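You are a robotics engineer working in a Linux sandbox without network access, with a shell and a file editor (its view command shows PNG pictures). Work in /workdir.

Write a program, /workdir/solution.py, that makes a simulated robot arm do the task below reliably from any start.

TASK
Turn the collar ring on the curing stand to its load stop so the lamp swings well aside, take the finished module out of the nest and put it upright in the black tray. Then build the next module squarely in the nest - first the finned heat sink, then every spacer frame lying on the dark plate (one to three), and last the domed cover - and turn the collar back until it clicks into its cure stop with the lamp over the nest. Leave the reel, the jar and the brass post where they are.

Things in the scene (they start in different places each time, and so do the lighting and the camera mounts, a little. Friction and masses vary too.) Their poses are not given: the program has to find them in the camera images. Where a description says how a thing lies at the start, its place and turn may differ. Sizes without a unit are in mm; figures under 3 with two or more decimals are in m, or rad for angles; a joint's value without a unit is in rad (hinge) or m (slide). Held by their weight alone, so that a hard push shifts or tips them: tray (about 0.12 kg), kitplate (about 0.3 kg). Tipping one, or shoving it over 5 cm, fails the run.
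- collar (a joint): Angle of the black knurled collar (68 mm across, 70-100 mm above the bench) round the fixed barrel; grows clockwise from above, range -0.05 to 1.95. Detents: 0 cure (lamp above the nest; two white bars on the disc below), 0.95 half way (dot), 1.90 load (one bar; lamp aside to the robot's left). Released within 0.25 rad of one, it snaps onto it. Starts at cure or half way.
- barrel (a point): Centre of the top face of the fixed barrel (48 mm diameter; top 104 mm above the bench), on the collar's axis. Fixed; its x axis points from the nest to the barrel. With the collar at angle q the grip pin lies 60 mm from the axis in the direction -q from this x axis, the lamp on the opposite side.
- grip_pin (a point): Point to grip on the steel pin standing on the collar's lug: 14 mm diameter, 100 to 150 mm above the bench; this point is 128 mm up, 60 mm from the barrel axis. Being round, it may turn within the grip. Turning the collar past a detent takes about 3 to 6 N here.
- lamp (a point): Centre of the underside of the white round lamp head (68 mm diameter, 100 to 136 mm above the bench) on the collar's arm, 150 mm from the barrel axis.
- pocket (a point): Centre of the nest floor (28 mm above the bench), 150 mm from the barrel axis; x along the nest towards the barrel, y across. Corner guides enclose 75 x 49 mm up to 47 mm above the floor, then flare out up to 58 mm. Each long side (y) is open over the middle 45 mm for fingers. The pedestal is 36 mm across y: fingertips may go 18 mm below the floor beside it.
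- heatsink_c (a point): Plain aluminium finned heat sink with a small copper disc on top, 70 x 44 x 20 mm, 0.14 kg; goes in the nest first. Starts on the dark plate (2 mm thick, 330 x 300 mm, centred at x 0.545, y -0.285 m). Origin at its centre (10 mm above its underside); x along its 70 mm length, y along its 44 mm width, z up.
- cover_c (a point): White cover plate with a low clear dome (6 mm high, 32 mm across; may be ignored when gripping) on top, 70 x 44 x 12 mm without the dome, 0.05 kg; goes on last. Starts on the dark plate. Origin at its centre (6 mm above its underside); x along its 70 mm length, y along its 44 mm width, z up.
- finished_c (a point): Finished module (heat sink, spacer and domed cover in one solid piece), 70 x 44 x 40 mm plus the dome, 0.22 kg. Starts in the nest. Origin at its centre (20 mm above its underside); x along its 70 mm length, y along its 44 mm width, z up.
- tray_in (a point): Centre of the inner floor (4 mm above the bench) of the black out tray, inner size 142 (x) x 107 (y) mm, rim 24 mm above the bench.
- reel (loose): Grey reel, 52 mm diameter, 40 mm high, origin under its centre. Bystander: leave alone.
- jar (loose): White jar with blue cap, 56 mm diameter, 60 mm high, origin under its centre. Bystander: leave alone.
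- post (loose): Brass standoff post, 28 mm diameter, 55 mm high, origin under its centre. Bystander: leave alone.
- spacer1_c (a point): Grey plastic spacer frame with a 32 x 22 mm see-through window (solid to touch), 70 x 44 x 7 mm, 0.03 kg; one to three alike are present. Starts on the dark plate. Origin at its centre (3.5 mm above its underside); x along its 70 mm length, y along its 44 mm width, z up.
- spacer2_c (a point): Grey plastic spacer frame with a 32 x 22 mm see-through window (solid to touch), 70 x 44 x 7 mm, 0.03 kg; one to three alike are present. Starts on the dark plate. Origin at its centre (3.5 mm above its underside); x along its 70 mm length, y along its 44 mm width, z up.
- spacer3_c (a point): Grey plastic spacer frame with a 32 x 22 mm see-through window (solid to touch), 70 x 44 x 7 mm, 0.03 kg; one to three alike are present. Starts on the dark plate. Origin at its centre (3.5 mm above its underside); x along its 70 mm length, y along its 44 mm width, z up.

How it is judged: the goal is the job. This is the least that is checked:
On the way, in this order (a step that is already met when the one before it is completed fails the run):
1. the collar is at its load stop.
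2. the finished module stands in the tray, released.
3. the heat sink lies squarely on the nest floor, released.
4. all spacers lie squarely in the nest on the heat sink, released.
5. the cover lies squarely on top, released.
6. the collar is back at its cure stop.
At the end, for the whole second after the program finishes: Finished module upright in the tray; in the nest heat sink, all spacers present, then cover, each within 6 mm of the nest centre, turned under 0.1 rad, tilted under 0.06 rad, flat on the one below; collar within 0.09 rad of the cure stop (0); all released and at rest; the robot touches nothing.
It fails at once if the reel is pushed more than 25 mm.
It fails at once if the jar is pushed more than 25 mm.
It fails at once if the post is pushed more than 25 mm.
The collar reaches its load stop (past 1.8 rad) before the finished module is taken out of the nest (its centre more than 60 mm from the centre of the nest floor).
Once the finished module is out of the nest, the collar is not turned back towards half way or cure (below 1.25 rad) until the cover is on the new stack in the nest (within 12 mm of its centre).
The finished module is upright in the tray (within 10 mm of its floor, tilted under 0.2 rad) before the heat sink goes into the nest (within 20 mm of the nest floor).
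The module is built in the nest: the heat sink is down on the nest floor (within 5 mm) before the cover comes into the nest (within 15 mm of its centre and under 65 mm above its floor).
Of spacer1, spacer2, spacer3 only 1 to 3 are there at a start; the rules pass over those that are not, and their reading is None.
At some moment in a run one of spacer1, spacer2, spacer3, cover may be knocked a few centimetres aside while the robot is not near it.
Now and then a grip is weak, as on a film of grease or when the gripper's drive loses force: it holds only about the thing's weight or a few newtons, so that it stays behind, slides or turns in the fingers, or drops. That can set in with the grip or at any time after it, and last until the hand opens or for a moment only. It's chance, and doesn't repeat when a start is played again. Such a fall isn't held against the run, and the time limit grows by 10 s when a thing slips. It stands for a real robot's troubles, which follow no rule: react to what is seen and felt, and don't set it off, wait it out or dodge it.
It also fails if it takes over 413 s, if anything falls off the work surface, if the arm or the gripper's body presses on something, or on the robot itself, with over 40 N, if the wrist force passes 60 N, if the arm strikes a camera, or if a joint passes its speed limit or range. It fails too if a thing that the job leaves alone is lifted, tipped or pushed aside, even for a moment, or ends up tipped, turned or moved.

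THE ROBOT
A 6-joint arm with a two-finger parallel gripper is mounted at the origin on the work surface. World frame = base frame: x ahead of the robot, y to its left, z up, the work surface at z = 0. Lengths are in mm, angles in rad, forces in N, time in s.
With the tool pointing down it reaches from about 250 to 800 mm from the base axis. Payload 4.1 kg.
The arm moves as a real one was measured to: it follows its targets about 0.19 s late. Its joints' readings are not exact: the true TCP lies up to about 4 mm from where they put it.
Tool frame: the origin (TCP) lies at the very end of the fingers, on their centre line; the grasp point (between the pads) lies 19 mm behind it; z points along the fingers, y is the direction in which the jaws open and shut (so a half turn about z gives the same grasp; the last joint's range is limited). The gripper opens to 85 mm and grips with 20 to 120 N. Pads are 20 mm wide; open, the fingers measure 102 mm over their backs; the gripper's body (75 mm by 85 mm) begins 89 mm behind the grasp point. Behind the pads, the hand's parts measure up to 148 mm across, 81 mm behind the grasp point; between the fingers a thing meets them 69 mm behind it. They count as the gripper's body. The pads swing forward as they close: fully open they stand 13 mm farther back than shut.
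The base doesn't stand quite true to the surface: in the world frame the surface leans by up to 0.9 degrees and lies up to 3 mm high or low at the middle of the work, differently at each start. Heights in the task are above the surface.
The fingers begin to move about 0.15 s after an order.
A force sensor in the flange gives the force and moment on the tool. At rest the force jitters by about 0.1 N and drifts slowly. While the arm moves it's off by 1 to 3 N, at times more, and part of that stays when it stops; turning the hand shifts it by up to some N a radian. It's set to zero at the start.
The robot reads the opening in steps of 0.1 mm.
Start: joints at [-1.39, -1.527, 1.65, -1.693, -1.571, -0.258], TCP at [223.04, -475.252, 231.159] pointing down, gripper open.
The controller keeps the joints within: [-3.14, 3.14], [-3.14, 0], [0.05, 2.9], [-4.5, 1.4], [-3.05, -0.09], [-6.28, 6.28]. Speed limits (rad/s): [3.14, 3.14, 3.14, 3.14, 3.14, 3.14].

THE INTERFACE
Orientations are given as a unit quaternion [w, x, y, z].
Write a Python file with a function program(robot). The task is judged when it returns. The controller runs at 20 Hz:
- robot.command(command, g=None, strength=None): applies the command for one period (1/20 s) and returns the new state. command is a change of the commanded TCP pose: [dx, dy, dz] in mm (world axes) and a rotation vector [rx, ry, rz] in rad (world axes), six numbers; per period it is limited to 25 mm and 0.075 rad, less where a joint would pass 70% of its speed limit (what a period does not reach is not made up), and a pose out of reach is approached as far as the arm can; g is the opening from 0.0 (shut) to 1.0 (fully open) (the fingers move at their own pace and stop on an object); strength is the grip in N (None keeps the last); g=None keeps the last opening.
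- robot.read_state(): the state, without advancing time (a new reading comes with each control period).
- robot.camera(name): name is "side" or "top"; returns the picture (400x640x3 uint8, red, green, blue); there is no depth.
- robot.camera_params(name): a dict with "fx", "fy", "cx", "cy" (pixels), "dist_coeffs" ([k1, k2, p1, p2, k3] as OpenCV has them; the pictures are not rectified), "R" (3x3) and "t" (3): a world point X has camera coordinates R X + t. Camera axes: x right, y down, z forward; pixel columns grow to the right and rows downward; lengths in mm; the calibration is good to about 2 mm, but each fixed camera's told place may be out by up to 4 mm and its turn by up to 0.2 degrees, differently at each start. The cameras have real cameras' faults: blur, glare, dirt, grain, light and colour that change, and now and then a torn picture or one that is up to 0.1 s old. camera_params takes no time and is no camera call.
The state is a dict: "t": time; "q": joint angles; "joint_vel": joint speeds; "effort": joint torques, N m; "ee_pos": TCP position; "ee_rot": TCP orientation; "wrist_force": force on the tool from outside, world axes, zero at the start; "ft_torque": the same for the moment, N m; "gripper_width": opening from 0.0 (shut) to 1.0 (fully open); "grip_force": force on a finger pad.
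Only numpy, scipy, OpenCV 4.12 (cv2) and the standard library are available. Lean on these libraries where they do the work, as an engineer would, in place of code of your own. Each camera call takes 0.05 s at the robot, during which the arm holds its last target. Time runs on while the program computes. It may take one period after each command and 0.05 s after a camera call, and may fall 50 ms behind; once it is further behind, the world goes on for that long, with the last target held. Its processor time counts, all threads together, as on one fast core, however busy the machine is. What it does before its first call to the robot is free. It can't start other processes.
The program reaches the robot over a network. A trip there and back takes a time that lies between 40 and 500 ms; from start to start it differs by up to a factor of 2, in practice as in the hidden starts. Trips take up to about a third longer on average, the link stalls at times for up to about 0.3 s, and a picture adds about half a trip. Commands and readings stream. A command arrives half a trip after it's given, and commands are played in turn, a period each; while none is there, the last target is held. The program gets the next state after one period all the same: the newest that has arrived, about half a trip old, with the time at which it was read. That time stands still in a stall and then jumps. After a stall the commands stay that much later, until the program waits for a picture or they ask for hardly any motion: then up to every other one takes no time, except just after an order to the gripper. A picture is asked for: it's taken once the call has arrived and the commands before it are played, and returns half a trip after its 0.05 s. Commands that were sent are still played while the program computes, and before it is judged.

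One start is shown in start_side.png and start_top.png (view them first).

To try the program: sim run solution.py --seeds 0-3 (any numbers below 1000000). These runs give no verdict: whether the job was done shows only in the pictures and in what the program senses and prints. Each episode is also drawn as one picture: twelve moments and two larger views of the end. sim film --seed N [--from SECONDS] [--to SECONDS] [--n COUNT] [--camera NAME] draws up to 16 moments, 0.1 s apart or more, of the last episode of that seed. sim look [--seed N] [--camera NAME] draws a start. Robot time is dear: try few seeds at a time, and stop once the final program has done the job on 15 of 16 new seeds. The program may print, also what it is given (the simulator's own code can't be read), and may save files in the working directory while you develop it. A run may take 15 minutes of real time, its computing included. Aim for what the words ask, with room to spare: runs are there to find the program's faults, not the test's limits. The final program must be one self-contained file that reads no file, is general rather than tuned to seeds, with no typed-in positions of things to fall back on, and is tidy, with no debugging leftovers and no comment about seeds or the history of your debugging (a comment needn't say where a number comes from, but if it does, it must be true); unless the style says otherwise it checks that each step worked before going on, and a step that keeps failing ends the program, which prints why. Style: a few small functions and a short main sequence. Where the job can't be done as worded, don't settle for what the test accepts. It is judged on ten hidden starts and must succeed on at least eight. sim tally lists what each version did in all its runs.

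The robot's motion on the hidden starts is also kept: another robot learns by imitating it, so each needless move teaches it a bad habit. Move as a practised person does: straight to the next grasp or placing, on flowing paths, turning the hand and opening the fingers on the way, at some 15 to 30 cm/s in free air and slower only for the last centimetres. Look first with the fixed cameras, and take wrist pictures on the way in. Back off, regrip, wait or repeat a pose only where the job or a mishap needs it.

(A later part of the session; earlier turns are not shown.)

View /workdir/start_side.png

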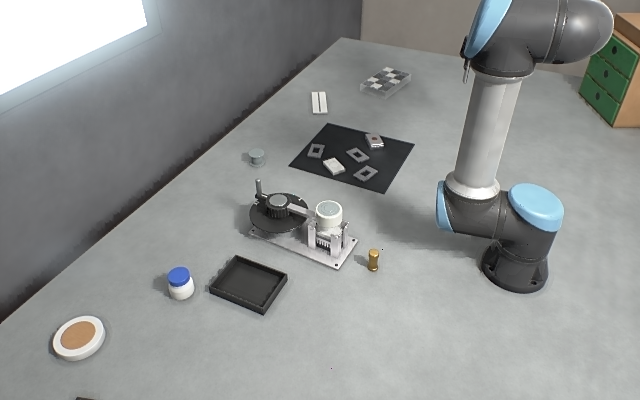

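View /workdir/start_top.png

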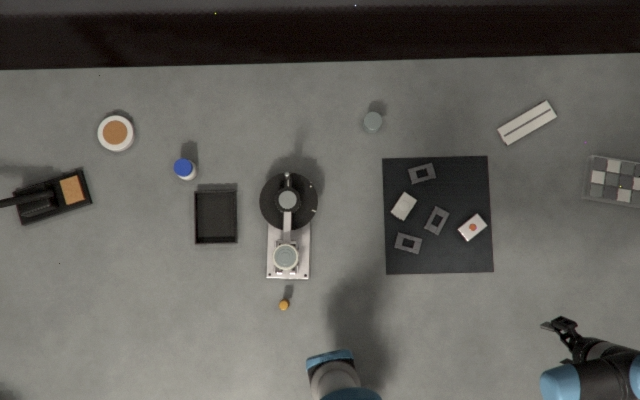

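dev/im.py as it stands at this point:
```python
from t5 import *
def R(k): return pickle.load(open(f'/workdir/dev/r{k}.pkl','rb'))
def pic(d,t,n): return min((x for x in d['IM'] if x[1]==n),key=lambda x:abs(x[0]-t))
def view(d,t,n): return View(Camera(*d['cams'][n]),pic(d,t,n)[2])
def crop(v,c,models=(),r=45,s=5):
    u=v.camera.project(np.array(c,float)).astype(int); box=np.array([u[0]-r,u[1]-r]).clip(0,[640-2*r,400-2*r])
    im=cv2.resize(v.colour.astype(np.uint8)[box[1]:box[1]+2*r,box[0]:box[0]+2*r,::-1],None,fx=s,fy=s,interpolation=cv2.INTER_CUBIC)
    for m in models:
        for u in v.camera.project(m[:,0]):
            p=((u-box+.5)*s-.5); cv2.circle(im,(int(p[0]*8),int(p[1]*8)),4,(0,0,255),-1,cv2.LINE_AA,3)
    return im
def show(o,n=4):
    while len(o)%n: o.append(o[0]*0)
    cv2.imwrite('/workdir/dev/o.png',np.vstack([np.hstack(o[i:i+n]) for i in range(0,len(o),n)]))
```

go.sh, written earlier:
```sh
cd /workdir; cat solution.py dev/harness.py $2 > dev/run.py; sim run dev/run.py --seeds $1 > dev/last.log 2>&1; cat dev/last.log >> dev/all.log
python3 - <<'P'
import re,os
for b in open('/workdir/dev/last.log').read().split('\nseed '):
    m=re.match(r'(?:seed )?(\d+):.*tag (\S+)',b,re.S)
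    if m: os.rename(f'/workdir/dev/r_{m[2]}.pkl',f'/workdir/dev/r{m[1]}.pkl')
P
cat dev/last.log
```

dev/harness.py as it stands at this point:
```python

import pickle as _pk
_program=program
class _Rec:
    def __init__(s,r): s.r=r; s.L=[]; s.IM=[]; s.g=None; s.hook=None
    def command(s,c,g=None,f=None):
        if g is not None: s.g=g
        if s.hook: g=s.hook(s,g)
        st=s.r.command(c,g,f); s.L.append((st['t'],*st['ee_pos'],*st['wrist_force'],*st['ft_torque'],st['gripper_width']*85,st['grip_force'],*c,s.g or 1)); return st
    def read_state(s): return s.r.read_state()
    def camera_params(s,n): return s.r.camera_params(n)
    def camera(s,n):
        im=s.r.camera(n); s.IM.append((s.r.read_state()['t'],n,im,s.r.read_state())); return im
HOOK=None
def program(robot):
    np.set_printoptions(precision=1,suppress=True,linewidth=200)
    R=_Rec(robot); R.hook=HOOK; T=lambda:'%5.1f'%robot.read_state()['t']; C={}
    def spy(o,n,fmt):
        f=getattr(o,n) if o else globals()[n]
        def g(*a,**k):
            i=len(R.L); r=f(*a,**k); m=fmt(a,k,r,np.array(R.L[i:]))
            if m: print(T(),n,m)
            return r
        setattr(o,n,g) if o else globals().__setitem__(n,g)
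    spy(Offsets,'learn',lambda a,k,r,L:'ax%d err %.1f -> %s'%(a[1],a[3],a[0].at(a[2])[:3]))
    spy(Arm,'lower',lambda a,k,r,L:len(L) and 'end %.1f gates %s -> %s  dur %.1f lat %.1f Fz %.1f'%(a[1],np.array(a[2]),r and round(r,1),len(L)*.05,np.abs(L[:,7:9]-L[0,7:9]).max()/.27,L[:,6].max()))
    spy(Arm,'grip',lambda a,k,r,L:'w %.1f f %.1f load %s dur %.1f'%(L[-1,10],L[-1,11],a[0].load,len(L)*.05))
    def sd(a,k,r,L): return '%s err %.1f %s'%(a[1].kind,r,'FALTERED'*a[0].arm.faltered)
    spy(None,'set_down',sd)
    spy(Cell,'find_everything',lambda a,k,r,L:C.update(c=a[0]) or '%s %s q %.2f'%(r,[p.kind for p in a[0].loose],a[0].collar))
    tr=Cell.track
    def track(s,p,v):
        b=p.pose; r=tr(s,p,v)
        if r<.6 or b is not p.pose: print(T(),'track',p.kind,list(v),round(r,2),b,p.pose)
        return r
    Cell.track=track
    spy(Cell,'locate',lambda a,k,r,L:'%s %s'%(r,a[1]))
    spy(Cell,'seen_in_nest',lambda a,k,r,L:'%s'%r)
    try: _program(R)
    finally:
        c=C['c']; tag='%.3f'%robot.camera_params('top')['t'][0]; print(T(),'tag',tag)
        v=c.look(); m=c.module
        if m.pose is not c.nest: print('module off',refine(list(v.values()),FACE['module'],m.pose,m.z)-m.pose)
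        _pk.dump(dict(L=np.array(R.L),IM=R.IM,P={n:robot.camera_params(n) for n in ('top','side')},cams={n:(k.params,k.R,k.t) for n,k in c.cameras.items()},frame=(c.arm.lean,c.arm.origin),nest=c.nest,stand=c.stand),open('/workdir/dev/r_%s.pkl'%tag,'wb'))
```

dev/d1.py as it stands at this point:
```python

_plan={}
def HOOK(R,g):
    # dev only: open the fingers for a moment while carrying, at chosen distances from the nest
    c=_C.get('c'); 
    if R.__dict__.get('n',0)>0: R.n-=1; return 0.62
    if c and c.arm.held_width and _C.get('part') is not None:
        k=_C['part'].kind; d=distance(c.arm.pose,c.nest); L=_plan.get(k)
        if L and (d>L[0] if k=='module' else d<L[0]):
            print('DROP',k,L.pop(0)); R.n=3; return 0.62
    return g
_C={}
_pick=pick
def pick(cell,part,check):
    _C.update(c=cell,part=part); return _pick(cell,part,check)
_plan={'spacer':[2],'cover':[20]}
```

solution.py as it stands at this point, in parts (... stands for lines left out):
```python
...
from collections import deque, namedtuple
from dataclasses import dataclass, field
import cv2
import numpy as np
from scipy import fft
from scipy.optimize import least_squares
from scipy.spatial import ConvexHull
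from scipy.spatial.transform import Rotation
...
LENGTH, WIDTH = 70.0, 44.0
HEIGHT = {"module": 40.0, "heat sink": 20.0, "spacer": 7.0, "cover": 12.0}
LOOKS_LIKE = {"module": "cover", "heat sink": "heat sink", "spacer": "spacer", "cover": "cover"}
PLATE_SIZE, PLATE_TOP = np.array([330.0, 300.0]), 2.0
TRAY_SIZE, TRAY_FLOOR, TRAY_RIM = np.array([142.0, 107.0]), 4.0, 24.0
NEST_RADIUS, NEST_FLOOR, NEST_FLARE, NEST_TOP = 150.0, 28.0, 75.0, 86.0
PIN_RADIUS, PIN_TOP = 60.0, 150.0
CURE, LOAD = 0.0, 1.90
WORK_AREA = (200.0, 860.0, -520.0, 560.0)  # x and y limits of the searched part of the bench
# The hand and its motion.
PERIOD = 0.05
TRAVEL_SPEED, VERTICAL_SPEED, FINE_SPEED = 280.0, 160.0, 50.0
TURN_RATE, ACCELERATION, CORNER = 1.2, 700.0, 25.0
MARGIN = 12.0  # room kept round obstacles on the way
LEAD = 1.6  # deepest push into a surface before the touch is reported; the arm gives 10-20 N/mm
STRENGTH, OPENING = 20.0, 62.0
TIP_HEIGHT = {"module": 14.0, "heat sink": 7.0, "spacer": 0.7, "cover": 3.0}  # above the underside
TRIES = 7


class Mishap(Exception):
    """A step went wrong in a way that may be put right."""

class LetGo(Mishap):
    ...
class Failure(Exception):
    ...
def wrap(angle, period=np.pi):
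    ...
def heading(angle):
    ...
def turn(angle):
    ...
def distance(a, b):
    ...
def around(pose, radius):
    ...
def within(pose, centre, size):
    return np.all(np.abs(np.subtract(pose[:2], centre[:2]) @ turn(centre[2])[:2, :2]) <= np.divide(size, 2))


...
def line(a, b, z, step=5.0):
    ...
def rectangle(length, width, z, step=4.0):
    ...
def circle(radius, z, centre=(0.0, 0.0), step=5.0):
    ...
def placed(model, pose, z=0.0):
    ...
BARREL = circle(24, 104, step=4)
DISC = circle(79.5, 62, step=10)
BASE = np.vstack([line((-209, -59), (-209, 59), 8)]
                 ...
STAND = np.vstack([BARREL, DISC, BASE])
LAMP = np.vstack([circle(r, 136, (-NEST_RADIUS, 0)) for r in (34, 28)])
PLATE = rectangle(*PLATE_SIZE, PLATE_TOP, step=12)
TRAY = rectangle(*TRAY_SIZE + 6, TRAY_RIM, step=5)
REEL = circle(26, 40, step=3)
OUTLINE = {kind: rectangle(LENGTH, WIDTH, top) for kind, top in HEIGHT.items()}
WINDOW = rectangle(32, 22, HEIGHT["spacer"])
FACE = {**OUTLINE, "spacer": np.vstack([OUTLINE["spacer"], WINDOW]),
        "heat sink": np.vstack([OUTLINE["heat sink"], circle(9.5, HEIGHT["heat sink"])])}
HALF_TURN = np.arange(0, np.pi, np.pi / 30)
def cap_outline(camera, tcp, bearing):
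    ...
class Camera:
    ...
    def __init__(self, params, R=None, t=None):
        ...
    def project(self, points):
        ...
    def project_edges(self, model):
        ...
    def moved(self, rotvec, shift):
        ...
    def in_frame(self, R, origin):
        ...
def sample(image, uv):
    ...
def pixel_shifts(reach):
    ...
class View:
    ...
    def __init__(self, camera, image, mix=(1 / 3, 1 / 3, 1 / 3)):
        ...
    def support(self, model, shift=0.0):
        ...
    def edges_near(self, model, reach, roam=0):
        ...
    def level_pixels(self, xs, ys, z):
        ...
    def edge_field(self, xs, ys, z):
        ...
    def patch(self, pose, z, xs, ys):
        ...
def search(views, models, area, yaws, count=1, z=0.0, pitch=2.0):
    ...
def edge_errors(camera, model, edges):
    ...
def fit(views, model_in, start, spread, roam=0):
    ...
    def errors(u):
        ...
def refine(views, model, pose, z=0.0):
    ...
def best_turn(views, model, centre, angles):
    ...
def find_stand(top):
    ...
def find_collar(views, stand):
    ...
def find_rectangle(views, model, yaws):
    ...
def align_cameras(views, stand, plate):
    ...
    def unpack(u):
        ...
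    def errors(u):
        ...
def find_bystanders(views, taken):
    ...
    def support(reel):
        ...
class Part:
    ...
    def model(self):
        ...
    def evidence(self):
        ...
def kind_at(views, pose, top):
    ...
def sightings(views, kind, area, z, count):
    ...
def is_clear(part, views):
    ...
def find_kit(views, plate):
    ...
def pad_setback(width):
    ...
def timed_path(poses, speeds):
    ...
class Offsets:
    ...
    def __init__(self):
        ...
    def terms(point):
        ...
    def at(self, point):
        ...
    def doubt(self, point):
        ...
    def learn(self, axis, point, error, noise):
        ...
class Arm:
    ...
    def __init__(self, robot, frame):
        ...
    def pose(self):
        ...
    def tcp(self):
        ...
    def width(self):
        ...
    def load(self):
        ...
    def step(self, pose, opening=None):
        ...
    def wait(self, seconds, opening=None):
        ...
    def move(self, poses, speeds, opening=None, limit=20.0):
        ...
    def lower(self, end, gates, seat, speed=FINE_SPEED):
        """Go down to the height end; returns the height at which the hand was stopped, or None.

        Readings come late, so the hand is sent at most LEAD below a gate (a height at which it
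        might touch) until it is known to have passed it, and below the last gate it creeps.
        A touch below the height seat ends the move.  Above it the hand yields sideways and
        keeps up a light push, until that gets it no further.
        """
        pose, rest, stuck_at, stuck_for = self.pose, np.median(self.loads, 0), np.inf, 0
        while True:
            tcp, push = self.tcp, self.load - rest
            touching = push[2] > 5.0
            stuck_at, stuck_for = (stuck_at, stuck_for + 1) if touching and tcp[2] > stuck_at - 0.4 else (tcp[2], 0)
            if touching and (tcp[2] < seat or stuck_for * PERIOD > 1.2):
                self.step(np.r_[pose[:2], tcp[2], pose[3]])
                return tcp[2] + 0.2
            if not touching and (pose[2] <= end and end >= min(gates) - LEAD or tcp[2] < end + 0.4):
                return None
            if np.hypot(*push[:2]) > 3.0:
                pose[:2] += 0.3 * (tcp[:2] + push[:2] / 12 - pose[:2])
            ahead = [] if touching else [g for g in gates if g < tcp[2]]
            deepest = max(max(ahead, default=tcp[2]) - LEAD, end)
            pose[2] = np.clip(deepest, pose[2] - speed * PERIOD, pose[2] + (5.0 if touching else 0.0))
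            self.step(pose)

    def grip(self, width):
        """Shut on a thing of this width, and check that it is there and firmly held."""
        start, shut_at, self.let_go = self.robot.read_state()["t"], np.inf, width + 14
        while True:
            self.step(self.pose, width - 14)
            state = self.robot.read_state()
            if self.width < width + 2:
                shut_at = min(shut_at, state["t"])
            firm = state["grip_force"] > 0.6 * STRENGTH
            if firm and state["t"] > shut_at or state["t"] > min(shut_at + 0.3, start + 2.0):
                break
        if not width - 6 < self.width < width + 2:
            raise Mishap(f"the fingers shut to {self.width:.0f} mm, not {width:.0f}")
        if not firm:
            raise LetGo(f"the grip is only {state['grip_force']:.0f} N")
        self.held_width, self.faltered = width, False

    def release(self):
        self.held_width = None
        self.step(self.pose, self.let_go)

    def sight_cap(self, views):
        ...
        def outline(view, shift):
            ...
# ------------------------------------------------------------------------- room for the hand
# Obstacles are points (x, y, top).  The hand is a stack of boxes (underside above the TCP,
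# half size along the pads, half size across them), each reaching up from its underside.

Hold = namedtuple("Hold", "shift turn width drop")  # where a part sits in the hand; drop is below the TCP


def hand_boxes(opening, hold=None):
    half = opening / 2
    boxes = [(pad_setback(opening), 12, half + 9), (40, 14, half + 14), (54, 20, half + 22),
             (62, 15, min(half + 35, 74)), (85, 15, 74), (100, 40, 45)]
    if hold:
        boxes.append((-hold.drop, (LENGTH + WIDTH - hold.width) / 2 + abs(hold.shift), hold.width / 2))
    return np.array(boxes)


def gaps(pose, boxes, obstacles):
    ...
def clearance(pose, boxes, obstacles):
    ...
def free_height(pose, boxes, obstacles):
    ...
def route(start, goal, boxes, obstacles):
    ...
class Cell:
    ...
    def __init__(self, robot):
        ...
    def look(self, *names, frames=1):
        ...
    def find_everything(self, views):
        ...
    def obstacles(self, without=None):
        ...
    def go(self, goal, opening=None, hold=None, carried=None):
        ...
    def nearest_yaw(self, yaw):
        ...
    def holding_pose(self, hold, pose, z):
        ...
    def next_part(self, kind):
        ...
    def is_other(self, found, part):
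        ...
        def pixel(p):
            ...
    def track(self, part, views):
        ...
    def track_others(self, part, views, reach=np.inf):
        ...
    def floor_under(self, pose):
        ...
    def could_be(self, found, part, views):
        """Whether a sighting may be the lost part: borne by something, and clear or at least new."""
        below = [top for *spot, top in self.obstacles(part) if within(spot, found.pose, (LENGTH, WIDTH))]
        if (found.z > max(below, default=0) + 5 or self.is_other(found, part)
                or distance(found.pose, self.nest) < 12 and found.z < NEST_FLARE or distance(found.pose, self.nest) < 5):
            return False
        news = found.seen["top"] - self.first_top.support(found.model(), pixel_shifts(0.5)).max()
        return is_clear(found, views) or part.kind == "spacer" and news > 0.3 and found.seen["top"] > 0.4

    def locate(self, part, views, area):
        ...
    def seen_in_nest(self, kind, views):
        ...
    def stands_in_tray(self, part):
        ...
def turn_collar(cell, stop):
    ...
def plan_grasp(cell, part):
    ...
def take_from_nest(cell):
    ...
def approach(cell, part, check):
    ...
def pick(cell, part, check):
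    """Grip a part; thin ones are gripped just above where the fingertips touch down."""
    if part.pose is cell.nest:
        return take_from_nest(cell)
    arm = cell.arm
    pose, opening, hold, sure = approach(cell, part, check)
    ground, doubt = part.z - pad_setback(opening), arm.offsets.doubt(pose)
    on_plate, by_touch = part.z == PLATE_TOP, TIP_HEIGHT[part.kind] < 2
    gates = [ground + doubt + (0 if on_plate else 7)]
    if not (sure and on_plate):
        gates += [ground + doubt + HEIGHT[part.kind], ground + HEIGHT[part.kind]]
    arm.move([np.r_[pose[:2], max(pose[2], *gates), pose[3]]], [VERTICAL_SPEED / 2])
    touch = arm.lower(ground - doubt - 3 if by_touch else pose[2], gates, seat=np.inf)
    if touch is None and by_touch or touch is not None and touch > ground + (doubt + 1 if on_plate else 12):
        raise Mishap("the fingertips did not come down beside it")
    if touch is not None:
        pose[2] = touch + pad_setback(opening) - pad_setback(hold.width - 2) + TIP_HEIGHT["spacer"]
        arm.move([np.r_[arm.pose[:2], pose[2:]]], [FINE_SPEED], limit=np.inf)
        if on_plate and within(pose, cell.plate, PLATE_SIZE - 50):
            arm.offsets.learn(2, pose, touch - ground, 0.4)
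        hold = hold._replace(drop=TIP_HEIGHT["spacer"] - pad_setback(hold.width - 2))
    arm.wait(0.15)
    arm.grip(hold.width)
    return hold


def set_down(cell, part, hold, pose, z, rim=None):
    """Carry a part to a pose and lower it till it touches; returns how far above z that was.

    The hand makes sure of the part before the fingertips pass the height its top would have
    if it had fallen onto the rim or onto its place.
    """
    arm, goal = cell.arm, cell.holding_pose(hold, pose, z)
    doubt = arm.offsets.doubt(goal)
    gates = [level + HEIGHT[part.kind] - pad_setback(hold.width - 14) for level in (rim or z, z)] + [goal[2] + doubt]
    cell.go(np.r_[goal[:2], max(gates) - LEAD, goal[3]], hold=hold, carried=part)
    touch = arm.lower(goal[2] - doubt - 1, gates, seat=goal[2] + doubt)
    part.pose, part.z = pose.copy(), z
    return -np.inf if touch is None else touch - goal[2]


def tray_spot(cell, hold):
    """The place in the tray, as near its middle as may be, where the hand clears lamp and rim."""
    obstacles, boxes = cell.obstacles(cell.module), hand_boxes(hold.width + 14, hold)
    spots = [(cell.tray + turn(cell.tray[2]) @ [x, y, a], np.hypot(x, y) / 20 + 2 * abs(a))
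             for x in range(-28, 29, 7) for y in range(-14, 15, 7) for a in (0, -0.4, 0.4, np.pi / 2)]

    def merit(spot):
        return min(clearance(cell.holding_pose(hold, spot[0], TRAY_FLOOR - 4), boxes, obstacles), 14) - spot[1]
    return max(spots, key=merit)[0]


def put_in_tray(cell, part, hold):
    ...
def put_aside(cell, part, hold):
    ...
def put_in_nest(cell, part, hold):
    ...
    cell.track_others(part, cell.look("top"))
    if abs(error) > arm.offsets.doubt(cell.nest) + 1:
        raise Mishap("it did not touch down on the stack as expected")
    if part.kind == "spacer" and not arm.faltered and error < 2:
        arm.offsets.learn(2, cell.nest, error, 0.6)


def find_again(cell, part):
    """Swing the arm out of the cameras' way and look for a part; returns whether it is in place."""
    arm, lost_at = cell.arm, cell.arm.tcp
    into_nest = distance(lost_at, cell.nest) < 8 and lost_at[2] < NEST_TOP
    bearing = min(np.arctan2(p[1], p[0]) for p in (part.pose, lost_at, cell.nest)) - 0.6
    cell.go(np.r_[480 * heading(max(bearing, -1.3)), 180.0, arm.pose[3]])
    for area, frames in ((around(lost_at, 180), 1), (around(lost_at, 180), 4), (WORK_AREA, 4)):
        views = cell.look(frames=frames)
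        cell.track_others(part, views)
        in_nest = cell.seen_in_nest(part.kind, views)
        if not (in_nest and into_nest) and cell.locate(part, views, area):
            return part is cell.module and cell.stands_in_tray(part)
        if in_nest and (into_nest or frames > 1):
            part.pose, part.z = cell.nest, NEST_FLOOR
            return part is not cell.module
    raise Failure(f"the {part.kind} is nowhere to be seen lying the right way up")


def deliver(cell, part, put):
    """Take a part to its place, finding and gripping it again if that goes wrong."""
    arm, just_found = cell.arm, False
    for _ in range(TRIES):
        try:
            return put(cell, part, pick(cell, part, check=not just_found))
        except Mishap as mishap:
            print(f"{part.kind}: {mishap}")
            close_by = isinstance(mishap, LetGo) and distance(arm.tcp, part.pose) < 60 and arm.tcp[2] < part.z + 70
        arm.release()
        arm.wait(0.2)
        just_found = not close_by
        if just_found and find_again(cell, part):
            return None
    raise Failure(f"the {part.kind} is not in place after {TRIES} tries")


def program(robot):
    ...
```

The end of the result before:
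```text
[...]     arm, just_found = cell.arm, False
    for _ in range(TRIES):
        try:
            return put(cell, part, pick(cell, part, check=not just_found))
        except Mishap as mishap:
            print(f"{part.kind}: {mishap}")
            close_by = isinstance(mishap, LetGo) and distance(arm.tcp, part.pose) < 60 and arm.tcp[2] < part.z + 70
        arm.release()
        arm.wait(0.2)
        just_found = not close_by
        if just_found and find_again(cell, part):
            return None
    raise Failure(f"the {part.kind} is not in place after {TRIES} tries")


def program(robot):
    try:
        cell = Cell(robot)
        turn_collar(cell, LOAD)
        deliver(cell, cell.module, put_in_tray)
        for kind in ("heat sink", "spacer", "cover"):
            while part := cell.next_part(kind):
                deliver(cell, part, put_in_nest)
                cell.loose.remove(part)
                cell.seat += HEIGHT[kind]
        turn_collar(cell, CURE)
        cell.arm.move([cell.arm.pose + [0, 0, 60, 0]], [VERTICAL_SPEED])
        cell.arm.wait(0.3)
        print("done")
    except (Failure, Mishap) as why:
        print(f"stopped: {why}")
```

```bash
cd /workdir; python3 - <<'E'
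s=open('solution.py').read()
def rep(a,b):
    global s
    assert s.count(a)==1,(s.count(a),a); s=s.replace(a,b)
def between(a,b,new):
    global s
    i=s.index(a); j=s.index(b,i); s=s[:i]+new+s[j:]
rep("self.step(self.pose, self.let_go)","self.step(self.pose, max(self.opening, self.let_go))")
between("def find_again(","def deliver(",'''def lies_on_stack(cell, part, highest):
    """Feel with the fingertips whether a part, its top no higher than given, lies flat on the stack."""
    arm, opening = cell.arm, 36.0
    expected = cell.seat + HEIGHT[part.kind] - pad_setback(opening)
    yaw, start = cell.nearest_yaw(cell.nest[2]), max(highest, expected + 5)
    cell.go(np.r_[cell.nest[:2], NEST_TOP + HEIGHT[part.kind] + 10, yaw])
    arm.wait(0.2, opening)
    touch = arm.lower(expected - 4, [start], seat=expected + 2.5)
    arm.move([arm.pose + [0, 0, 4, 0]], [FINE_SPEED])
    return touch is not None and abs(touch - expected) < 3.0


def find_again(cell, part):
    """Look for a part with the arm out of the cameras' way, or feel for it; True if it is in place."""
    arm, lost_at, stacked = cell.arm, cell.arm.tcp, part is not cell.module
    if stacked and distance(lost_at, cell.nest) < 8 and lost_at[2] < NEST_TOP:
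        if lies_on_stack(cell, part, lost_at[2] + HEIGHT[part.kind]):
            return True
    bearing = min(np.arctan2(p[1], p[0]) for p in (part.pose, lost_at, cell.nest)) - 0.6
    for area, frames in ((around(lost_at, 160), 1), (around(lost_at, 160), 4), (WORK_AREA, 4)):
        cell.go(np.r_[480 * heading(max(bearing, -1.3)), 180.0, arm.pose[3]], OPENING)
        views = cell.look(frames=frames)
        cell.track_others(part, views)
        in_nest = part.kind != "spacer" and cell.seen_in_nest(part.kind, views)
        if not in_nest and cell.locate(part, views, area):
            return not stacked and cell.stands_in_tray(part)
        if in_nest and not stacked:
            part.pose, part.z = cell.nest, NEST_FLOOR
            return False
        if stacked and (in_nest or frames > 1 and area is not WORK_AREA):
            if lies_on_stack(cell, part, HEIGHT[part.kind] + (cell.seat + 10 if in_nest else NEST_TOP + 5)):
                return True
    raise Failure(f"the {part.kind} is nowhere to be found lying flat and the right way up")


''')
rep('''        return is_clear(found, views) or part.kind == "spacer" and news > 0.3 and found.seen["top"] > 0.4
''','''        faint = part.kind == "spacer" and found.z < 10 and news > 0.3 and found.seen["top"] > 0.4
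        return is_clear(found, views) or faint and distance(found.pose, part.pose) > 3
''')
open('solution.py','w').write(s)
h=open('dev/harness.py').read()
h=h.replace("    try: _program(R)","    spy(None,'lies_on_stack',lambda a,k,r,L:'%s'%r)\n    try: _program(R)")
open('dev/harness.py','w').write(h)
E
cd dev; (cat drop.py; echo "_plan={'spacer':[2],'cover':[20]}") > d1.py
cat > d3.py <<'E'

_n={}
def HOOK(R,g):
    c=_C.get('c')
    if R.__dict__.get('n',0)>0: R.n-=1; return 0.62
    if c and c.arm.held_width:
        k=_C['part'].kind; p=c.arm.pose
        z={'module':70,'heat sink':60,'spacer':62}.get(k)
        if z and k not in _n and distance(p,c.nest)<2 and (p[2]>z if k=='module' else p[2]<z):
            _n[k]=1; print('DROP',k); R.n=3; return 0.62
    return g
_C={}
_pick=pick
def pick(cell,part,check):
    _C.update(c=cell,part=part); return _pick(cell,part,check)
E
bash go.sh 5 dev/d1.py | grep -v learn; bash go.sh 10 dev/d3.py | grep -v learn
```

```text
seed 5: ran (93.87 s, 3.46 s of it while the program computed)
  peaks (forces smoothed over 0.04 s; joint_speed as a share of its limit): {'wrist_N': 18.71, 'joint_speed': 0.41}
  printed:
      1.6 find_everything None ['heat sink', 'spacer', 'cover'] q 0.96
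      9.7 grip w 42.7 f 22.4 load [ 0.5 -0.9  4.4] dur 0.6
     14.0 lower end 9.5 gates [43.1 43.1 21. ] -> 17.1  dur 2.4 lat 1.9 Fz 6.6
     14.0 set_down module err 1.4 
     19.2 lower end 6.7 gates [0.4] -> None  dur 0.1 lat 0.0 Fz 0.4
     19.9 grip w 42.3 f 22.5 load [0.2 0.  3.7] dur 0.6
     25.6 lower end 27.5 gates [105.1  47.1  36.9] -> 31.9  dur 3.9 lat 1.9 Fz 8.0
     25.6 set_down heat sink err -0.8 
     31.8 lower end -12.5 gates [0.9] -> -3.6  dur 2.0 lat 2.3 Fz 8.5
     32.7 grip w 42.2 f 21.0 load [ 0.7 -0.5  0.4] dur 0.6
    DROP spacer 2
    spacer: it slipped out of the fingers
     40.7 locate False Part(kind='spacer', pose=array([ 517.9, -378.1,    1.2]), z=2.0, seen={'top': np.float64(0.9645725062474472), 'side': np.float64(0.8786276071283385)})
     45.5 locate False Part(kind='spacer', pose=array([ 517.9, -378.1,    1.2]), z=2.0, seen={'top': np.float64(0.9645725062474472), 'side': np.float64(0.8786276071283385)})
     63.5 lower end 49.5 gates [98.] -> 52.4  dur 15.4 lat 2.4 Fz 9.5
     63.7 lies_on_stack True
     66.0 track cover ['side'] -0.07 [ 630.2 -176.6    3.1] [ 630.2 -176.6    3.1]
    cover: it is not where it was
     68.9 seen_in_nest False
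     69.1 locate True Part(kind='cover', pose=array([ 647.6, -214.6,    3.1]), z=2.0, seen={'top': np.float64(0.9719326511573685), 'side': np.float64(0.7853579197480384)})
     72.5 grip w 42.2 f 22.0 load [-0.1 -0.3  5.2] dur 0.7
    DROP cover 20
    cover: it slipped out of the fingers
     77.9 seen_in_nest True
     85.3 lower end 61.5 gates [77.] -> 64.4  dur 5.2 lat 2.0 Fz 7.6
     85.5 lies_on_stack True
    done
     91.4 tag 39.541
    module off [-2.1  0.  -0. ]
seed 5 drawn, picture: /workdir/pics/film_76_5.png
1 run
seed 10: ran (73.61 s, 1.17 s of it while the program computed)
  peaks (forces smoothed over 0.04 s; joint_speed as a share of its limit): {'wrist_N': 18.86, 'joint_speed': 0.41}
  printed:
      1.8 find_everything None ['cover', 'spacer', 'heat sink'] q 0.48
     10.4 grip w 42.7 f 22.6 load [0.3 0.1 1.4] dur 0.6
    DROP module
    module: it slipped out of the fingers
     14.4 seen_in_nest True
     17.0 grip w 42.7 f 23.2 load [-0.5 -0.1  4.7] dur 0.6
     21.2 lower end 9.5 gates [43.1 43.1 21. ] -> 17.8  dur 2.2 lat 1.5 Fz 5.2
     21.2 set_down module err 2.1 
     21.6 track spacer ['top'] 1.0 [ 446.8 -263.     0.9] [ 490.  -270.8    0.9]
     26.2 lower end 6.7 gates [0.4] -> None  dur 0.1 lat 0.0 Fz 0.1
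     27.0 grip w 42.3 f 22.4 load [-0.2  0.3  3.8] dur 0.6
    DROP heat sink
    heat sink: it slipped out of the fingers
     39.5 lower end 42.5 gates [65.7] -> 45.3  dur 7.7 lat 1.7 Fz 7.1
     39.7 lies_on_stack True
     45.1 lower end -12.3 gates [0.7] -> -5.0  dur 2.1 lat 2.1 Fz 7.8
     46.0 grip w 42.2 f 20.8 load [-0.   0.   2.3] dur 0.6
    DROP spacer
    spacer: it slipped out of the fingers
     55.0 lower end 49.5 gates [60.] -> 52.5  dur 3.8 lat 2.5 Fz 10.7
     55.1 lies_on_stack True
     58.6 lower end 2.7 gates [-1.5] -> None  dur 0.1 lat 0.0 Fz 0.9
     59.4 grip w 42.2 f 21.8 load [ 0.1 -0.   2.2] dur 0.6
     65.2 lower end 50.9 gates [97.1 66.1 59.5] -> 54.8  dur 3.4 lat 2.3 Fz 8.8
     65.2 set_down cover err -0.9 
    done
     71.4 tag 12.396
    module off [-1.7  2.6  0. ]
seed 10 drawn, picture: /workdir/pics/film_77_10.png
1 run
```

```bash
cd /workdir/dev; cat > t12.py <<'E'
from im import *
import glob
n=0;bad=[]
for f in glob.glob('r[0-9]*.pkl'):
    d=pickle.load(open(f,'rb'))
    for cam in ('top','side'):
        I=[(x[0],x[2]) for x in d['IM'] if x[1]==cam]
        G=[cv2.GaussianBlur(i.astype(np.float32).mean(2),(0,0),1.5) for _,i in I]; G=[g-cv2.GaussianBlur(g,(0,0),6) for g in G]; med=np.median(G,0)
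        for (t,i),g in zip(I,G):
            n+=1; cols=np.r_[0:150]; e=(np.abs(g-med)[:,cols]>12).sum()
            if e>40: bad.append((e,f,cam,t,i))
bad.sort(key=lambda b:-b[0]); print(n,[b[:4] for b in bad[:12]])
if bad: show([b[4][:,:,::-1] for b in bad[:4]],2)
E
python3 t12.py; awk 'length>110' ../solution.py | wc -l; wc -l ../solution.py; sed -n '/^class Cell/,/^def pick/p' ../solution.py
```

```text
230 [(np.int64(1108), 'r13.pkl', 'top', 24.275), (np.int64(267), 'r10.pkl', 'top', 21.5833), (np.int64(117), 'r11.pkl', 'side', 38.3), (np.int64(54), 'r11.pkl', 'side', 17.9333)]
15
1021 ../solution.py
class Cell:
    """The arm, the cameras and what is known of the things on the bench."""

    def __init__(self, robot):
        self.robot = robot
        for _ in range(TRIES):
            self.cameras = {name: Camera(robot.camera_params(name)) for name in ("top", "side")}
            trouble = self.find_everything(self.look())
            if not trouble:
                return
        raise Failure(trouble)

    def look(self, *names, frames=1):
        """Views from the named cameras, or both; several frames are averaged against the grain."""
        return {name: View(self.cameras[name], np.mean([self.robot.camera(name) for _ in range(frames)], 0))
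                for name in names or self.cameras}

    def find_everything(self, views):
        """Find all the things; returns what could not be made out, if anything."""
        top, both = views["top"], list(views.values())
        self.first_top = top
        plate = find_rectangle([top], PLATE, np.arange(-0.15, 0.16, 0.03))
        frame, self.stand, self.plate = align_cameras(both, find_stand(top), plate)
        self.cameras = {name: view.camera for name, view in views.items()}
        self.tray = find_rectangle(both, TRAY, np.arange(-np.pi / 2, np.pi / 2, 0.08))
        for name, model, pose in (("stand", STAND, self.stand), ("plate", PLATE, self.plate), ("tray", TRAY, self.tray)):
            if np.mean([v.support(placed(model, pose)) for v in both]) < 0.4:
                return f"the {name} cannot be made out"
        self.loose = find_kit(views, self.plate)
        kinds = [part.kind for part in self.loose]
        if kinds.count("heat sink") != 1 or kinds.count("cover") != 1 or not 1 <= kinds.count("spacer") <= 3:
            return f"the plate seems to hold {kinds}"
        self.collar = find_collar(both, self.stand)
        self.nest = np.r_[self.stand[:2] - NEST_RADIUS * heading(self.stand[2]), self.stand[2]]
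        self.module, self.seat = Part("module", self.nest, NEST_FLOOR), NEST_FLOOR
        self.bystanders = find_bystanders(both, lambda spot: (
            within(spot, self.plate, PLATE_SIZE + 20) or within(spot, self.tray, TRAY_SIZE + 20)
            or within(spot, self.nest, (130, 130)) or distance(spot, self.stand) < 95))
        self.arm = Arm(self.robot, frame)
        return None

    def obstacles(self, without=None):
        stand = [circle(r, 62) for r in (80, 60)] + [circle(35, 104), placed(rectangle(268, 118, 9), (-75, 0, 0))]
        collar = [circle(8, PIN_TOP, (PIN_RADIUS, 0)), circle(13, 102, (PIN_RADIUS, 0)), LAMP,
                  line((-116, 0), (0, 0), 130)]
        models = ([placed(m, self.stand) for m in stand] + self.bystanders
                  + [placed(m, self.stand - [0, 0, self.collar]) for m in collar]
                  + [placed(rectangle(92, 66, NEST_TOP), self.nest), placed(TRAY, self.tray),
                     placed(rectangle(*TRAY_SIZE, TRAY_RIM), self.tray)]
                  + [p.model() for p in (self.module, *self.loose) if p is not without])
        return np.vstack(models)[:, 0]

    def go(self, goal, opening=None, hold=None, carried=None):
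        boxes = hand_boxes(max(opening or 0, hold.width if hold else self.arm.opening), hold)
        self.arm.move(*route(self.arm.pose, goal, boxes, self.obstacles(carried)), opening)

    def nearest_yaw(self, yaw):
        """Of the two hand turns that give a grasp, the nearer one that keeps the wrist in range."""
        yaw = self.arm.pose[3] + wrap(yaw - self.arm.pose[3])
        return yaw + np.pi * (int(yaw < -4.8) - int(yaw > 3.0))

    def holding_pose(self, hold, pose, z):
        """The hand pose that puts a held part at a pose, with its underside at height z."""
        yaw = self.nearest_yaw(pose[2] + hold.turn)
        return np.r_[pose[:2] - hold.shift * heading(yaw), z + hold.drop, yaw]

    def next_part(self, kind):
        return min((p for p in self.loose if p.kind == kind), key=lambda p: distance(p.pose, self.nest), default=None)

    def is_other(self, found, part):
        """Whether a sighting is, as seen from above, some other known thing than this part."""
        def pixel(p):
            return self.cameras["top"].project(np.r_[p.pose[:2], p.z + HEIGHT[p.kind]])
        return any(distance(found.pose, p.pose) < WIDTH - 3 and found.z < p.z + HEIGHT[p.kind] / 2
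                   or distance(pixel(found), pixel(p)) < 4 and abs(wrap(found.pose[2] - p.pose[2])) < 0.15
                   for p in (self.module, *self.loose) if p is not part)

    def track(self, part, views):
        """Follow a part if it has been knocked aside; returns the share of it that is seen."""
        share = max(v.support(part.model(), pixel_shifts(0.5)).max() / max(part.seen.get(name, 0.6), 0.5)
                    for name, v in views.items())
        if share < 0.8:
            for found in sightings(views, part.kind, around(part.pose, 90), part.z, count=4):
                if is_clear(found, views) and not self.is_other(found, part):
                    if distance(found.pose, part.pose) > 3:
                        part.pose, part.seen = found.pose, {**part.seen, **found.seen}
                    return 1.0
        return share

    def track_others(self, part, views, reach=np.inf):
        for other in self.loose:
            if other is not part and distance(other.pose, part.pose) < reach:
                self.track(other, views)

    def floor_under(self, pose):
        return (PLATE_TOP if within(pose, self.plate, PLATE_SIZE) else
                TRAY_FLOOR if within(pose, self.tray, TRAY_SIZE) else 0.0)

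    def could_be(self, found, part, views):
        """Whether a sighting may be the lost part: borne by something, and clear or at least new."""
        below = [top for *spot, top in self.obstacles(part) if within(spot, found.pose, (LENGTH, WIDTH))]
        if (found.z > max(below, default=0) + 5 or self.is_other(found, part)
                or distance(found.pose, self.nest) < 12 and found.z < NEST_FLARE or distance(found.pose, self.nest) < 5):
            return False
        news = found.seen["top"] - self.first_top.support(found.model(), pixel_shifts(0.5)).max()
        faint = part.kind == "spacer" and found.z < 10 and news > 0.3 and found.seen["top"] > 0.4
        return is_clear(found, views) or faint and distance(found.pose, part.pose) > 3

    def locate(self, part, views, area):
        """Search an area for a lost part, which may lie on other things; returns whether it was found."""
        found = []
        for z in (1.0, 8.0, 16.0, 24.0, 50.0, 62.0, 74.0, NEST_TOP):
            for p in sightings({"top": views["top"]}, part.kind, area, z, count=10):
                p.seen["side"] = views["side"].support(p.model(), pixel_shifts(1)).max()
                if self.could_be(p, part, views):
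                    found.append(p)
            if any(p.evidence() > 1.7 for p in found):
                break
        if not found:
            return False
        best = max(found, key=lambda p: p.seen["top"] + max(p.seen["side"], 0.5) - p.z / 500)
        z, floor = best.z, self.floor_under(best.pose)
        if best.seen["side"] > 0.6:
            z = fit(views.values(), lambda _, p: placed(FACE[part.kind], p, p[3]),
                    np.r_[best.pose, z], np.array([10, 10, 0.3, 10]))[3]
        part.z = floor if z < floor + 4.5 else z
        part.pose = refine([views["top"]], FACE[part.kind], best.pose, part.z)
        part.seen = {name: v.support(part.model()) for name, v in views.items()}
        return True

    def seen_in_nest(self, kind, views):
        z, top = NEST_FLOOR if kind == "module" else self.seat, views["top"]
        pose = refine([top], FACE[kind], search([top], [FACE[kind]], around(self.nest, 4),
                                                self.nest[2] + np.arange(-0.08, 0.1, 0.04), z=z)[0], z)
        return (distance(pose, self.nest) < 4.5 and top.support(placed(FACE[kind], pose, z)) > 0.5
                and kind_at([top], pose, z + HEIGHT[kind]) == LOOKS_LIKE[kind])

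    def stands_in_tray(self, part):
        corners = placed(OUTLINE[part.kind], part.pose)[:, 0]
        return part.z == TRAY_FLOOR and all(within(c, self.tray, TRAY_SIZE + 4) for c in corners)


# --------------------------------------------------------------------------------- the steps

def turn_collar(cell, stop):
    """Lead the pin round between the fingers, with enough play for it to click into the stop."""
    arm, cage = cell.arm, 20.0
    for _ in range(TRIES):
        start = cell.collar
        yaw = cell.nearest_yaw(cell.stand[2] - start)
        end = stop - 0.04 * np.sign(stop - start)
        arc = [np.r_[cell.stand[:2] + PIN_RADIUS * heading(cell.stand[2] - q), PIN_TOP - 30, yaw - q + start]
               for q in np.linspace(start, end, 24)]
        try:
            cell.go(arc[0], OPENING)
            arm.wait(0.3, cage)
            arm.move(arc[1:], [TRAVEL_SPEED] * len(arc), limit=25.0)
            arm.wait(0.2)
        except Mishap as mishap:
            print(f"collar: {mishap}")
        arm.release()
        views = cell.look()
        cell.collar = find_collar(views.values(), cell.stand)
        if abs(cell.collar - stop) < 0.07:
            return arm.sight_cap(views)
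        print(f"collar: it stands at {cell.collar:.2f} rad, not {stop:.2f}")
    raise Failure("the collar does not reach its stop")


def plan_grasp(cell, part):
    """Hand pose, opening, hold and clearance: across the middle if there is room, else as can be."""
    obstacles, plans = cell.obstacles(part), []
    options = ([(0, 0.0, OPENING)] + [(s, 0.0, 54.0) for s in (0, 6, -6)] + [(0, np.pi / 2, 82.0)]
               + [(s, 0.0, 54.0) for s in (15, -15, 24, -24)])
    for tip in (TIP_HEIGHT[part.kind], max(TIP_HEIGHT[part.kind], HEIGHT[part.kind] - 12)):
        for shift, quarter, opening in options:
            width = LENGTH if quarter else WIDTH
            hold = Hold(shift, quarter, width, tip - pad_setback(width - 2))
            pose = cell.holding_pose(hold, part.pose, part.z)
            plans.append((pose, opening, hold, clearance(pose - [0, 0, 2, 0], hand_boxes(opening), obstacles)))
    return max(plans, key=lambda plan: min(plan[3], 4.0))


def take_from_nest(cell):
    arm, hold = cell.arm, Hold(0, 0.0, WIDTH, TIP_HEIGHT["module"] - pad_setback(WIDTH - 2))
    cell.go(cell.holding_pose(hold, cell.nest, NEST_FLOOR), OPENING + 4)
    arm.wait(0.2)
    arm.grip(WIDTH)
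    return hold


def approach(cell, part, check):
    """Bring the open hand above a part, looking on the way in whether anything has been knocked.

    Returns the grasp, and whether the fingers are sure to pass beside the part.
    """
    for _ in range(TRIES):
        pose, opening, hold, room = plan_grasp(cell, part)
        cell.go(np.r_[pose[:2], part.z + HEIGHT[part.kind] + 36, pose[3]], opening)
        if not check:
            return pose, opening, hold, room >= 3
        views = cell.look("side")
        if part.kind == "heat sink":
            cell.arm.sight_cap(cell.look("top"))
        cell.track_others(part, views, reach=130)
        seen = cell.track(part, views)
        if seen < 0.3 and part.seen["side"] > 0.6:
            break
        grasp = plan_grasp(cell, part)
        if np.allclose(grasp[0], pose) and grasp[1] == opening:
            return pose, opening, hold, grasp[3] >= 3 and seen > 0.6
    raise Mishap("it is not where it was")


def pick(cell, part, check):
```

View /workdir/dev/o.png

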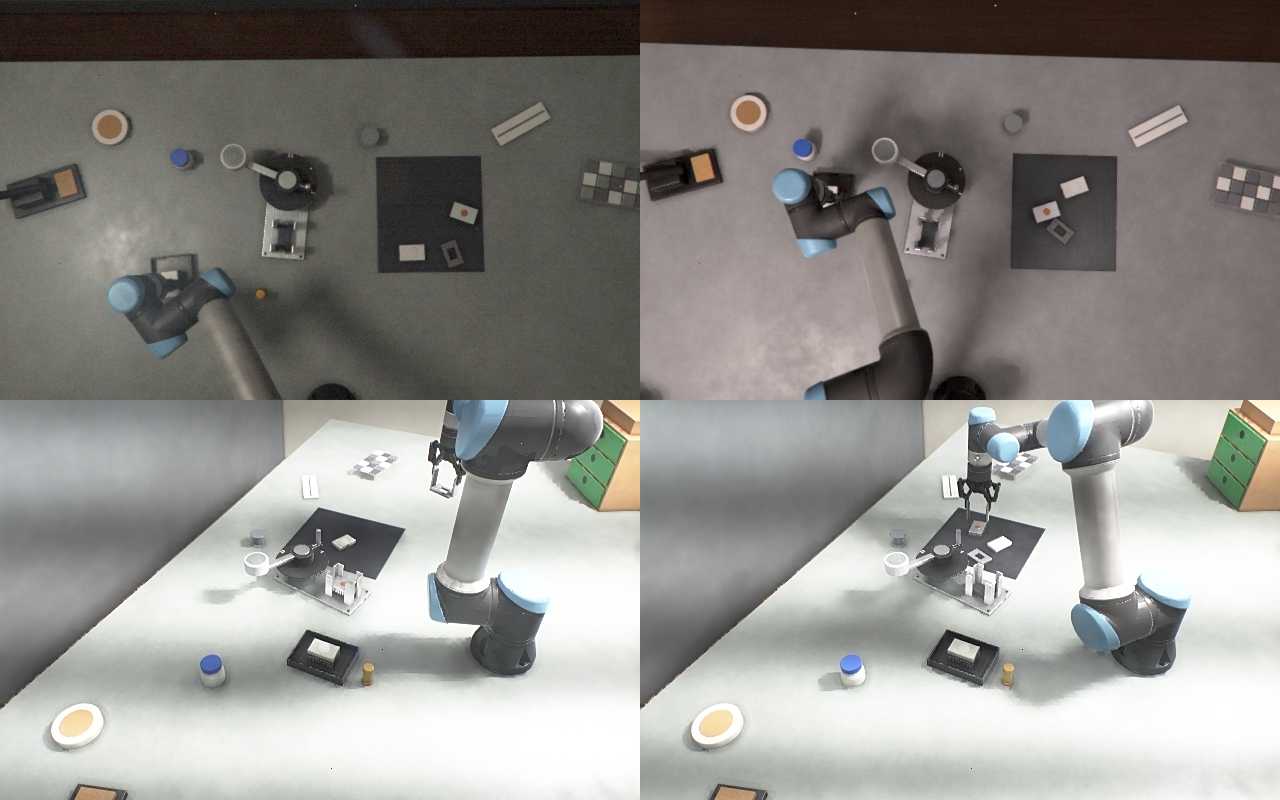

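```bash
cd /workdir; python3 - <<'E'
s=open('solution.py').read()
def rep(a,b,n=1):
    global s
    assert s.count(a)==n,(s.count(a),a); s=s.replace(a,b)
rep("    return np.all(np.abs(np.subtract(pose[:2], centre[:2]) @ turn(centre[2])[:2, :2]) <= np.divide(size, 2))",
'''    """Whether a place, or each of several, lies in a rectangle of this size."""
    local = (pose[..., :2] - centre[:2]) @ turn(centre[2])[:2, :2]
    return np.all(np.abs(local) <= np.divide(size, 2), axis=-1)''')
rep('''        below = [top for *spot, top in self.obstacles(part) if within(spot, found.pose, (LENGTH, WIDTH))]
        if (found.z > max(below, default=0) + 5 or self.is_other(found, part)
                or distance(found.pose, self.nest) < 12 and found.z < NEST_FLARE or distance(found.pose, self.nest) < 5):
            return False
''','''        obstacles = self.obstacles(part)
        bearer = obstacles[within(obstacles, found.pose, (LENGTH, WIDTH)), 2].max(initial=0.0)
        is_stack = distance(found.pose, self.nest) < (12 if found.z < NEST_FLARE else 5)
        if found.z > bearer + 5 or is_stack or self.is_other(found, part):
            return False
''')
rep("all(within(c, self.tray, TRAY_SIZE + 4) for c in corners)","within(corners, self.tray, TRAY_SIZE + 4).all()")
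rep('''        for name, model, pose in (("stand", STAND, self.stand), ("plate", PLATE, self.plate), ("tray", TRAY, self.tray)):
            if np.mean([v.support(placed(model, pose)) for v in both]) < 0.4:
''','''        fitted = {"stand": (STAND, self.stand), "plate": (PLATE, self.plate), "tray": (TRAY, self.tray)}
        for name, (model, pose) in fitted.items():
            if np.mean([v.support(placed(model, pose)) for v in both]) < 0.4:
''')
rep('''        return min((p for p in self.loose if p.kind == kind), key=lambda p: distance(p.pose, self.nest), default=None)
''','''        parts = [p for p in self.loose if p.kind == kind]
        return min(parts, key=lambda p: distance(p.pose, self.nest), default=None)
''')
rep("TIP_HEIGHT = {","SLACK = 14.0  # the fingers are sent this much narrower than a part to grip it, and wider to let go\nTIP_HEIGHT = {")
rep("np.inf, width + 14","np.inf, width + SLACK"); rep("self.pose, width - 14)","self.pose, width - SLACK)")
rep("hold.width + 14","hold.width + SLACK")
rep('''    gates = [level + HEIGHT[part.kind] - pad_setback(hold.width - 14) for level in (rim or z, z)] + [goal[2] + doubt]
''','''    tips = HEIGHT[part.kind] - pad_setback(hold.width - SLACK)
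    gates = [(rim or z) + tips, z + tips, goal[2] + doubt]
''')
rep('''def hand_boxes(''','''def hold_at(tip, shift=0.0, quarter=0.0):
    """The hold with the fingertips this far above a part's underside; the pads give about 2 mm."""
    width = LENGTH if quarter else WIDTH
    return Hold(shift, quarter, width, tip - pad_setback(width - 2))


def hand_boxes(''')
rep('''            width = LENGTH if quarter else WIDTH
            hold = Hold(shift, quarter, width, tip - pad_setback(width - 2))
''','''            hold = hold_at(tip, shift, quarter)
''')
rep('''Hold(0, 0.0, WIDTH, TIP_HEIGHT["module"] - pad_setback(WIDTH - 2))''','hold_at(TIP_HEIGHT["module"])')
rep('''        pose[2] = touch + pad_setback(opening) - pad_setback(hold.width - 2) + TIP_HEIGHT["spacer"]
        arm.move([np.r_[arm.pose[:2], pose[2:]]], [FINE_SPEED], limit=np.inf)
''','''        hold = hold_at(TIP_HEIGHT["spacer"], hold.shift, hold.turn)
        arm.move([np.r_[arm.pose[:2], touch + pad_setback(opening) + hold.drop, pose[3]]], [FINE_SPEED])
''')
rep('''        hold = hold._replace(drop=TIP_HEIGHT["spacer"] - pad_setback(hold.width - 2))
''','')
rep('''    if touch is None and by_touch or touch is not None and touch > ground + (doubt + 1 if on_plate else 12):
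''','''    if by_touch if touch is None else touch > ground + (doubt + 1 if on_plate else 12):
''')
rep('''    if by_touch if touch is None else touch > ground + (doubt + 1 if on_plate else 12):
        raise Mishap("the fingertips did not come down beside it")
    if touch is not None:
''','''    if touch is None and by_touch:
        raise Mishap("the fingertips found no ground beside it")
    if touch is not None:
        if touch > ground + (doubt + 1 if on_plate else 12):
            raise Mishap("the fingertips came down on top of something")
''')
rep('''            stuck_at, stuck_for = (stuck_at, stuck_for + 1) if touching and tcp[2] > stuck_at - 0.4 else (tcp[2], 0)
''','''            stuck = touching and tcp[2] > stuck_at - 0.4
            stuck_at, stuck_for = (stuck_at, stuck_for + 1) if stuck else (tcp[2], 0)
''')
rep('''                    if distance(found.pose, part.pose) > 3:
''','''                    if distance(found.pose, part.pose) > 3:
                        print(f"{part.kind}: it has moved {distance(found.pose, part.pose):.0f} mm")
''')
rep('''    part.pose, part.z = pose.copy(), z
''','''    part.pose, part.z = pose.copy(), z
    if arm.faltered:
        print(f"{part.kind}: the grip faltered on the way")
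''')
rep('''        views = cell.look()
        cell.collar = find_collar(views.values(), cell.stand)
        if abs(cell.collar - stop) < 0.07:
            return arm.sight_cap(views)
''','''        for frames in (1, 2):
            views = cell.look(frames=frames)
            cell.collar = find_collar(views.values(), cell.stand)
            if abs(cell.collar - stop) < 0.07:
                arm.sight_cap(views)
                return
''')
rep('''    def obstacles(self, without=None):
''','''    def obstacles(self, without=None):
        """Points on the upper edges of everything on the bench."""
''')
rep('''    def go(self, goal, opening=None, hold=None, carried=None):
''','''    def go(self, goal, opening=None, hold=None, carried=None):
        """Move the hand to a pose by the lowest free way, turning and opening it as it goes."""
''')
open('solution.py','w').write(s)
E
awk 'length>116' solution.py; python3 -m pyflakes solution.py 2>/dev/null; sim run solution.py --seeds 100-103
```

```text
seed 100: ran (55.78 s, 0.99 s of it while the program computed)
  peaks (forces smoothed over 0.04 s; joint_speed as a share of its limit): {'wrist_N': 21.09, 'joint_speed': 0.41}
  printed:
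    cover: it has moved 35 mm
    spacer: the grip faltered on the way
    done
seed 101: ran (63.09 s, 1.47 s of it while the program computed)
  peaks (forces smoothed over 0.04 s; joint_speed as a share of its limit): {'wrist_N': 22.0, 'joint_speed': 0.37}
  printed:
    spacer: it has moved 43 mm
    done
seed 102: ran (55.34 s, 1.06 s of it while the program computed)
  peaks (forces smoothed over 0.04 s; joint_speed as a share of its limit): {'wrist_N': 17.99, 'joint_speed': 0.42}
  printed:
    cover: it has moved 43 mm
    done
seed 103: ran (74.24 s, 1.68 s of it while the program computed)
  peaks (forces smoothed over 0.04 s; joint_speed as a share of its limit): {'wrist_N': 21.3, 'joint_speed': 0.39}
  printed:
    spacer: it has moved 40 mm
    spacer: the grip faltered on the way
    spacer: it did not touch down on the stack as expected
    done
seed 100 drawn, picture: /workdir/pics/film_81_100.png
seed 101 drawn, picture: /workdir/pics/film_81_101.png
seed 102 drawn, picture: /workdir/pics/film_81_102.png
seed 103 drawn, picture: /workdir/pics/film_81_103.png
4 run
```

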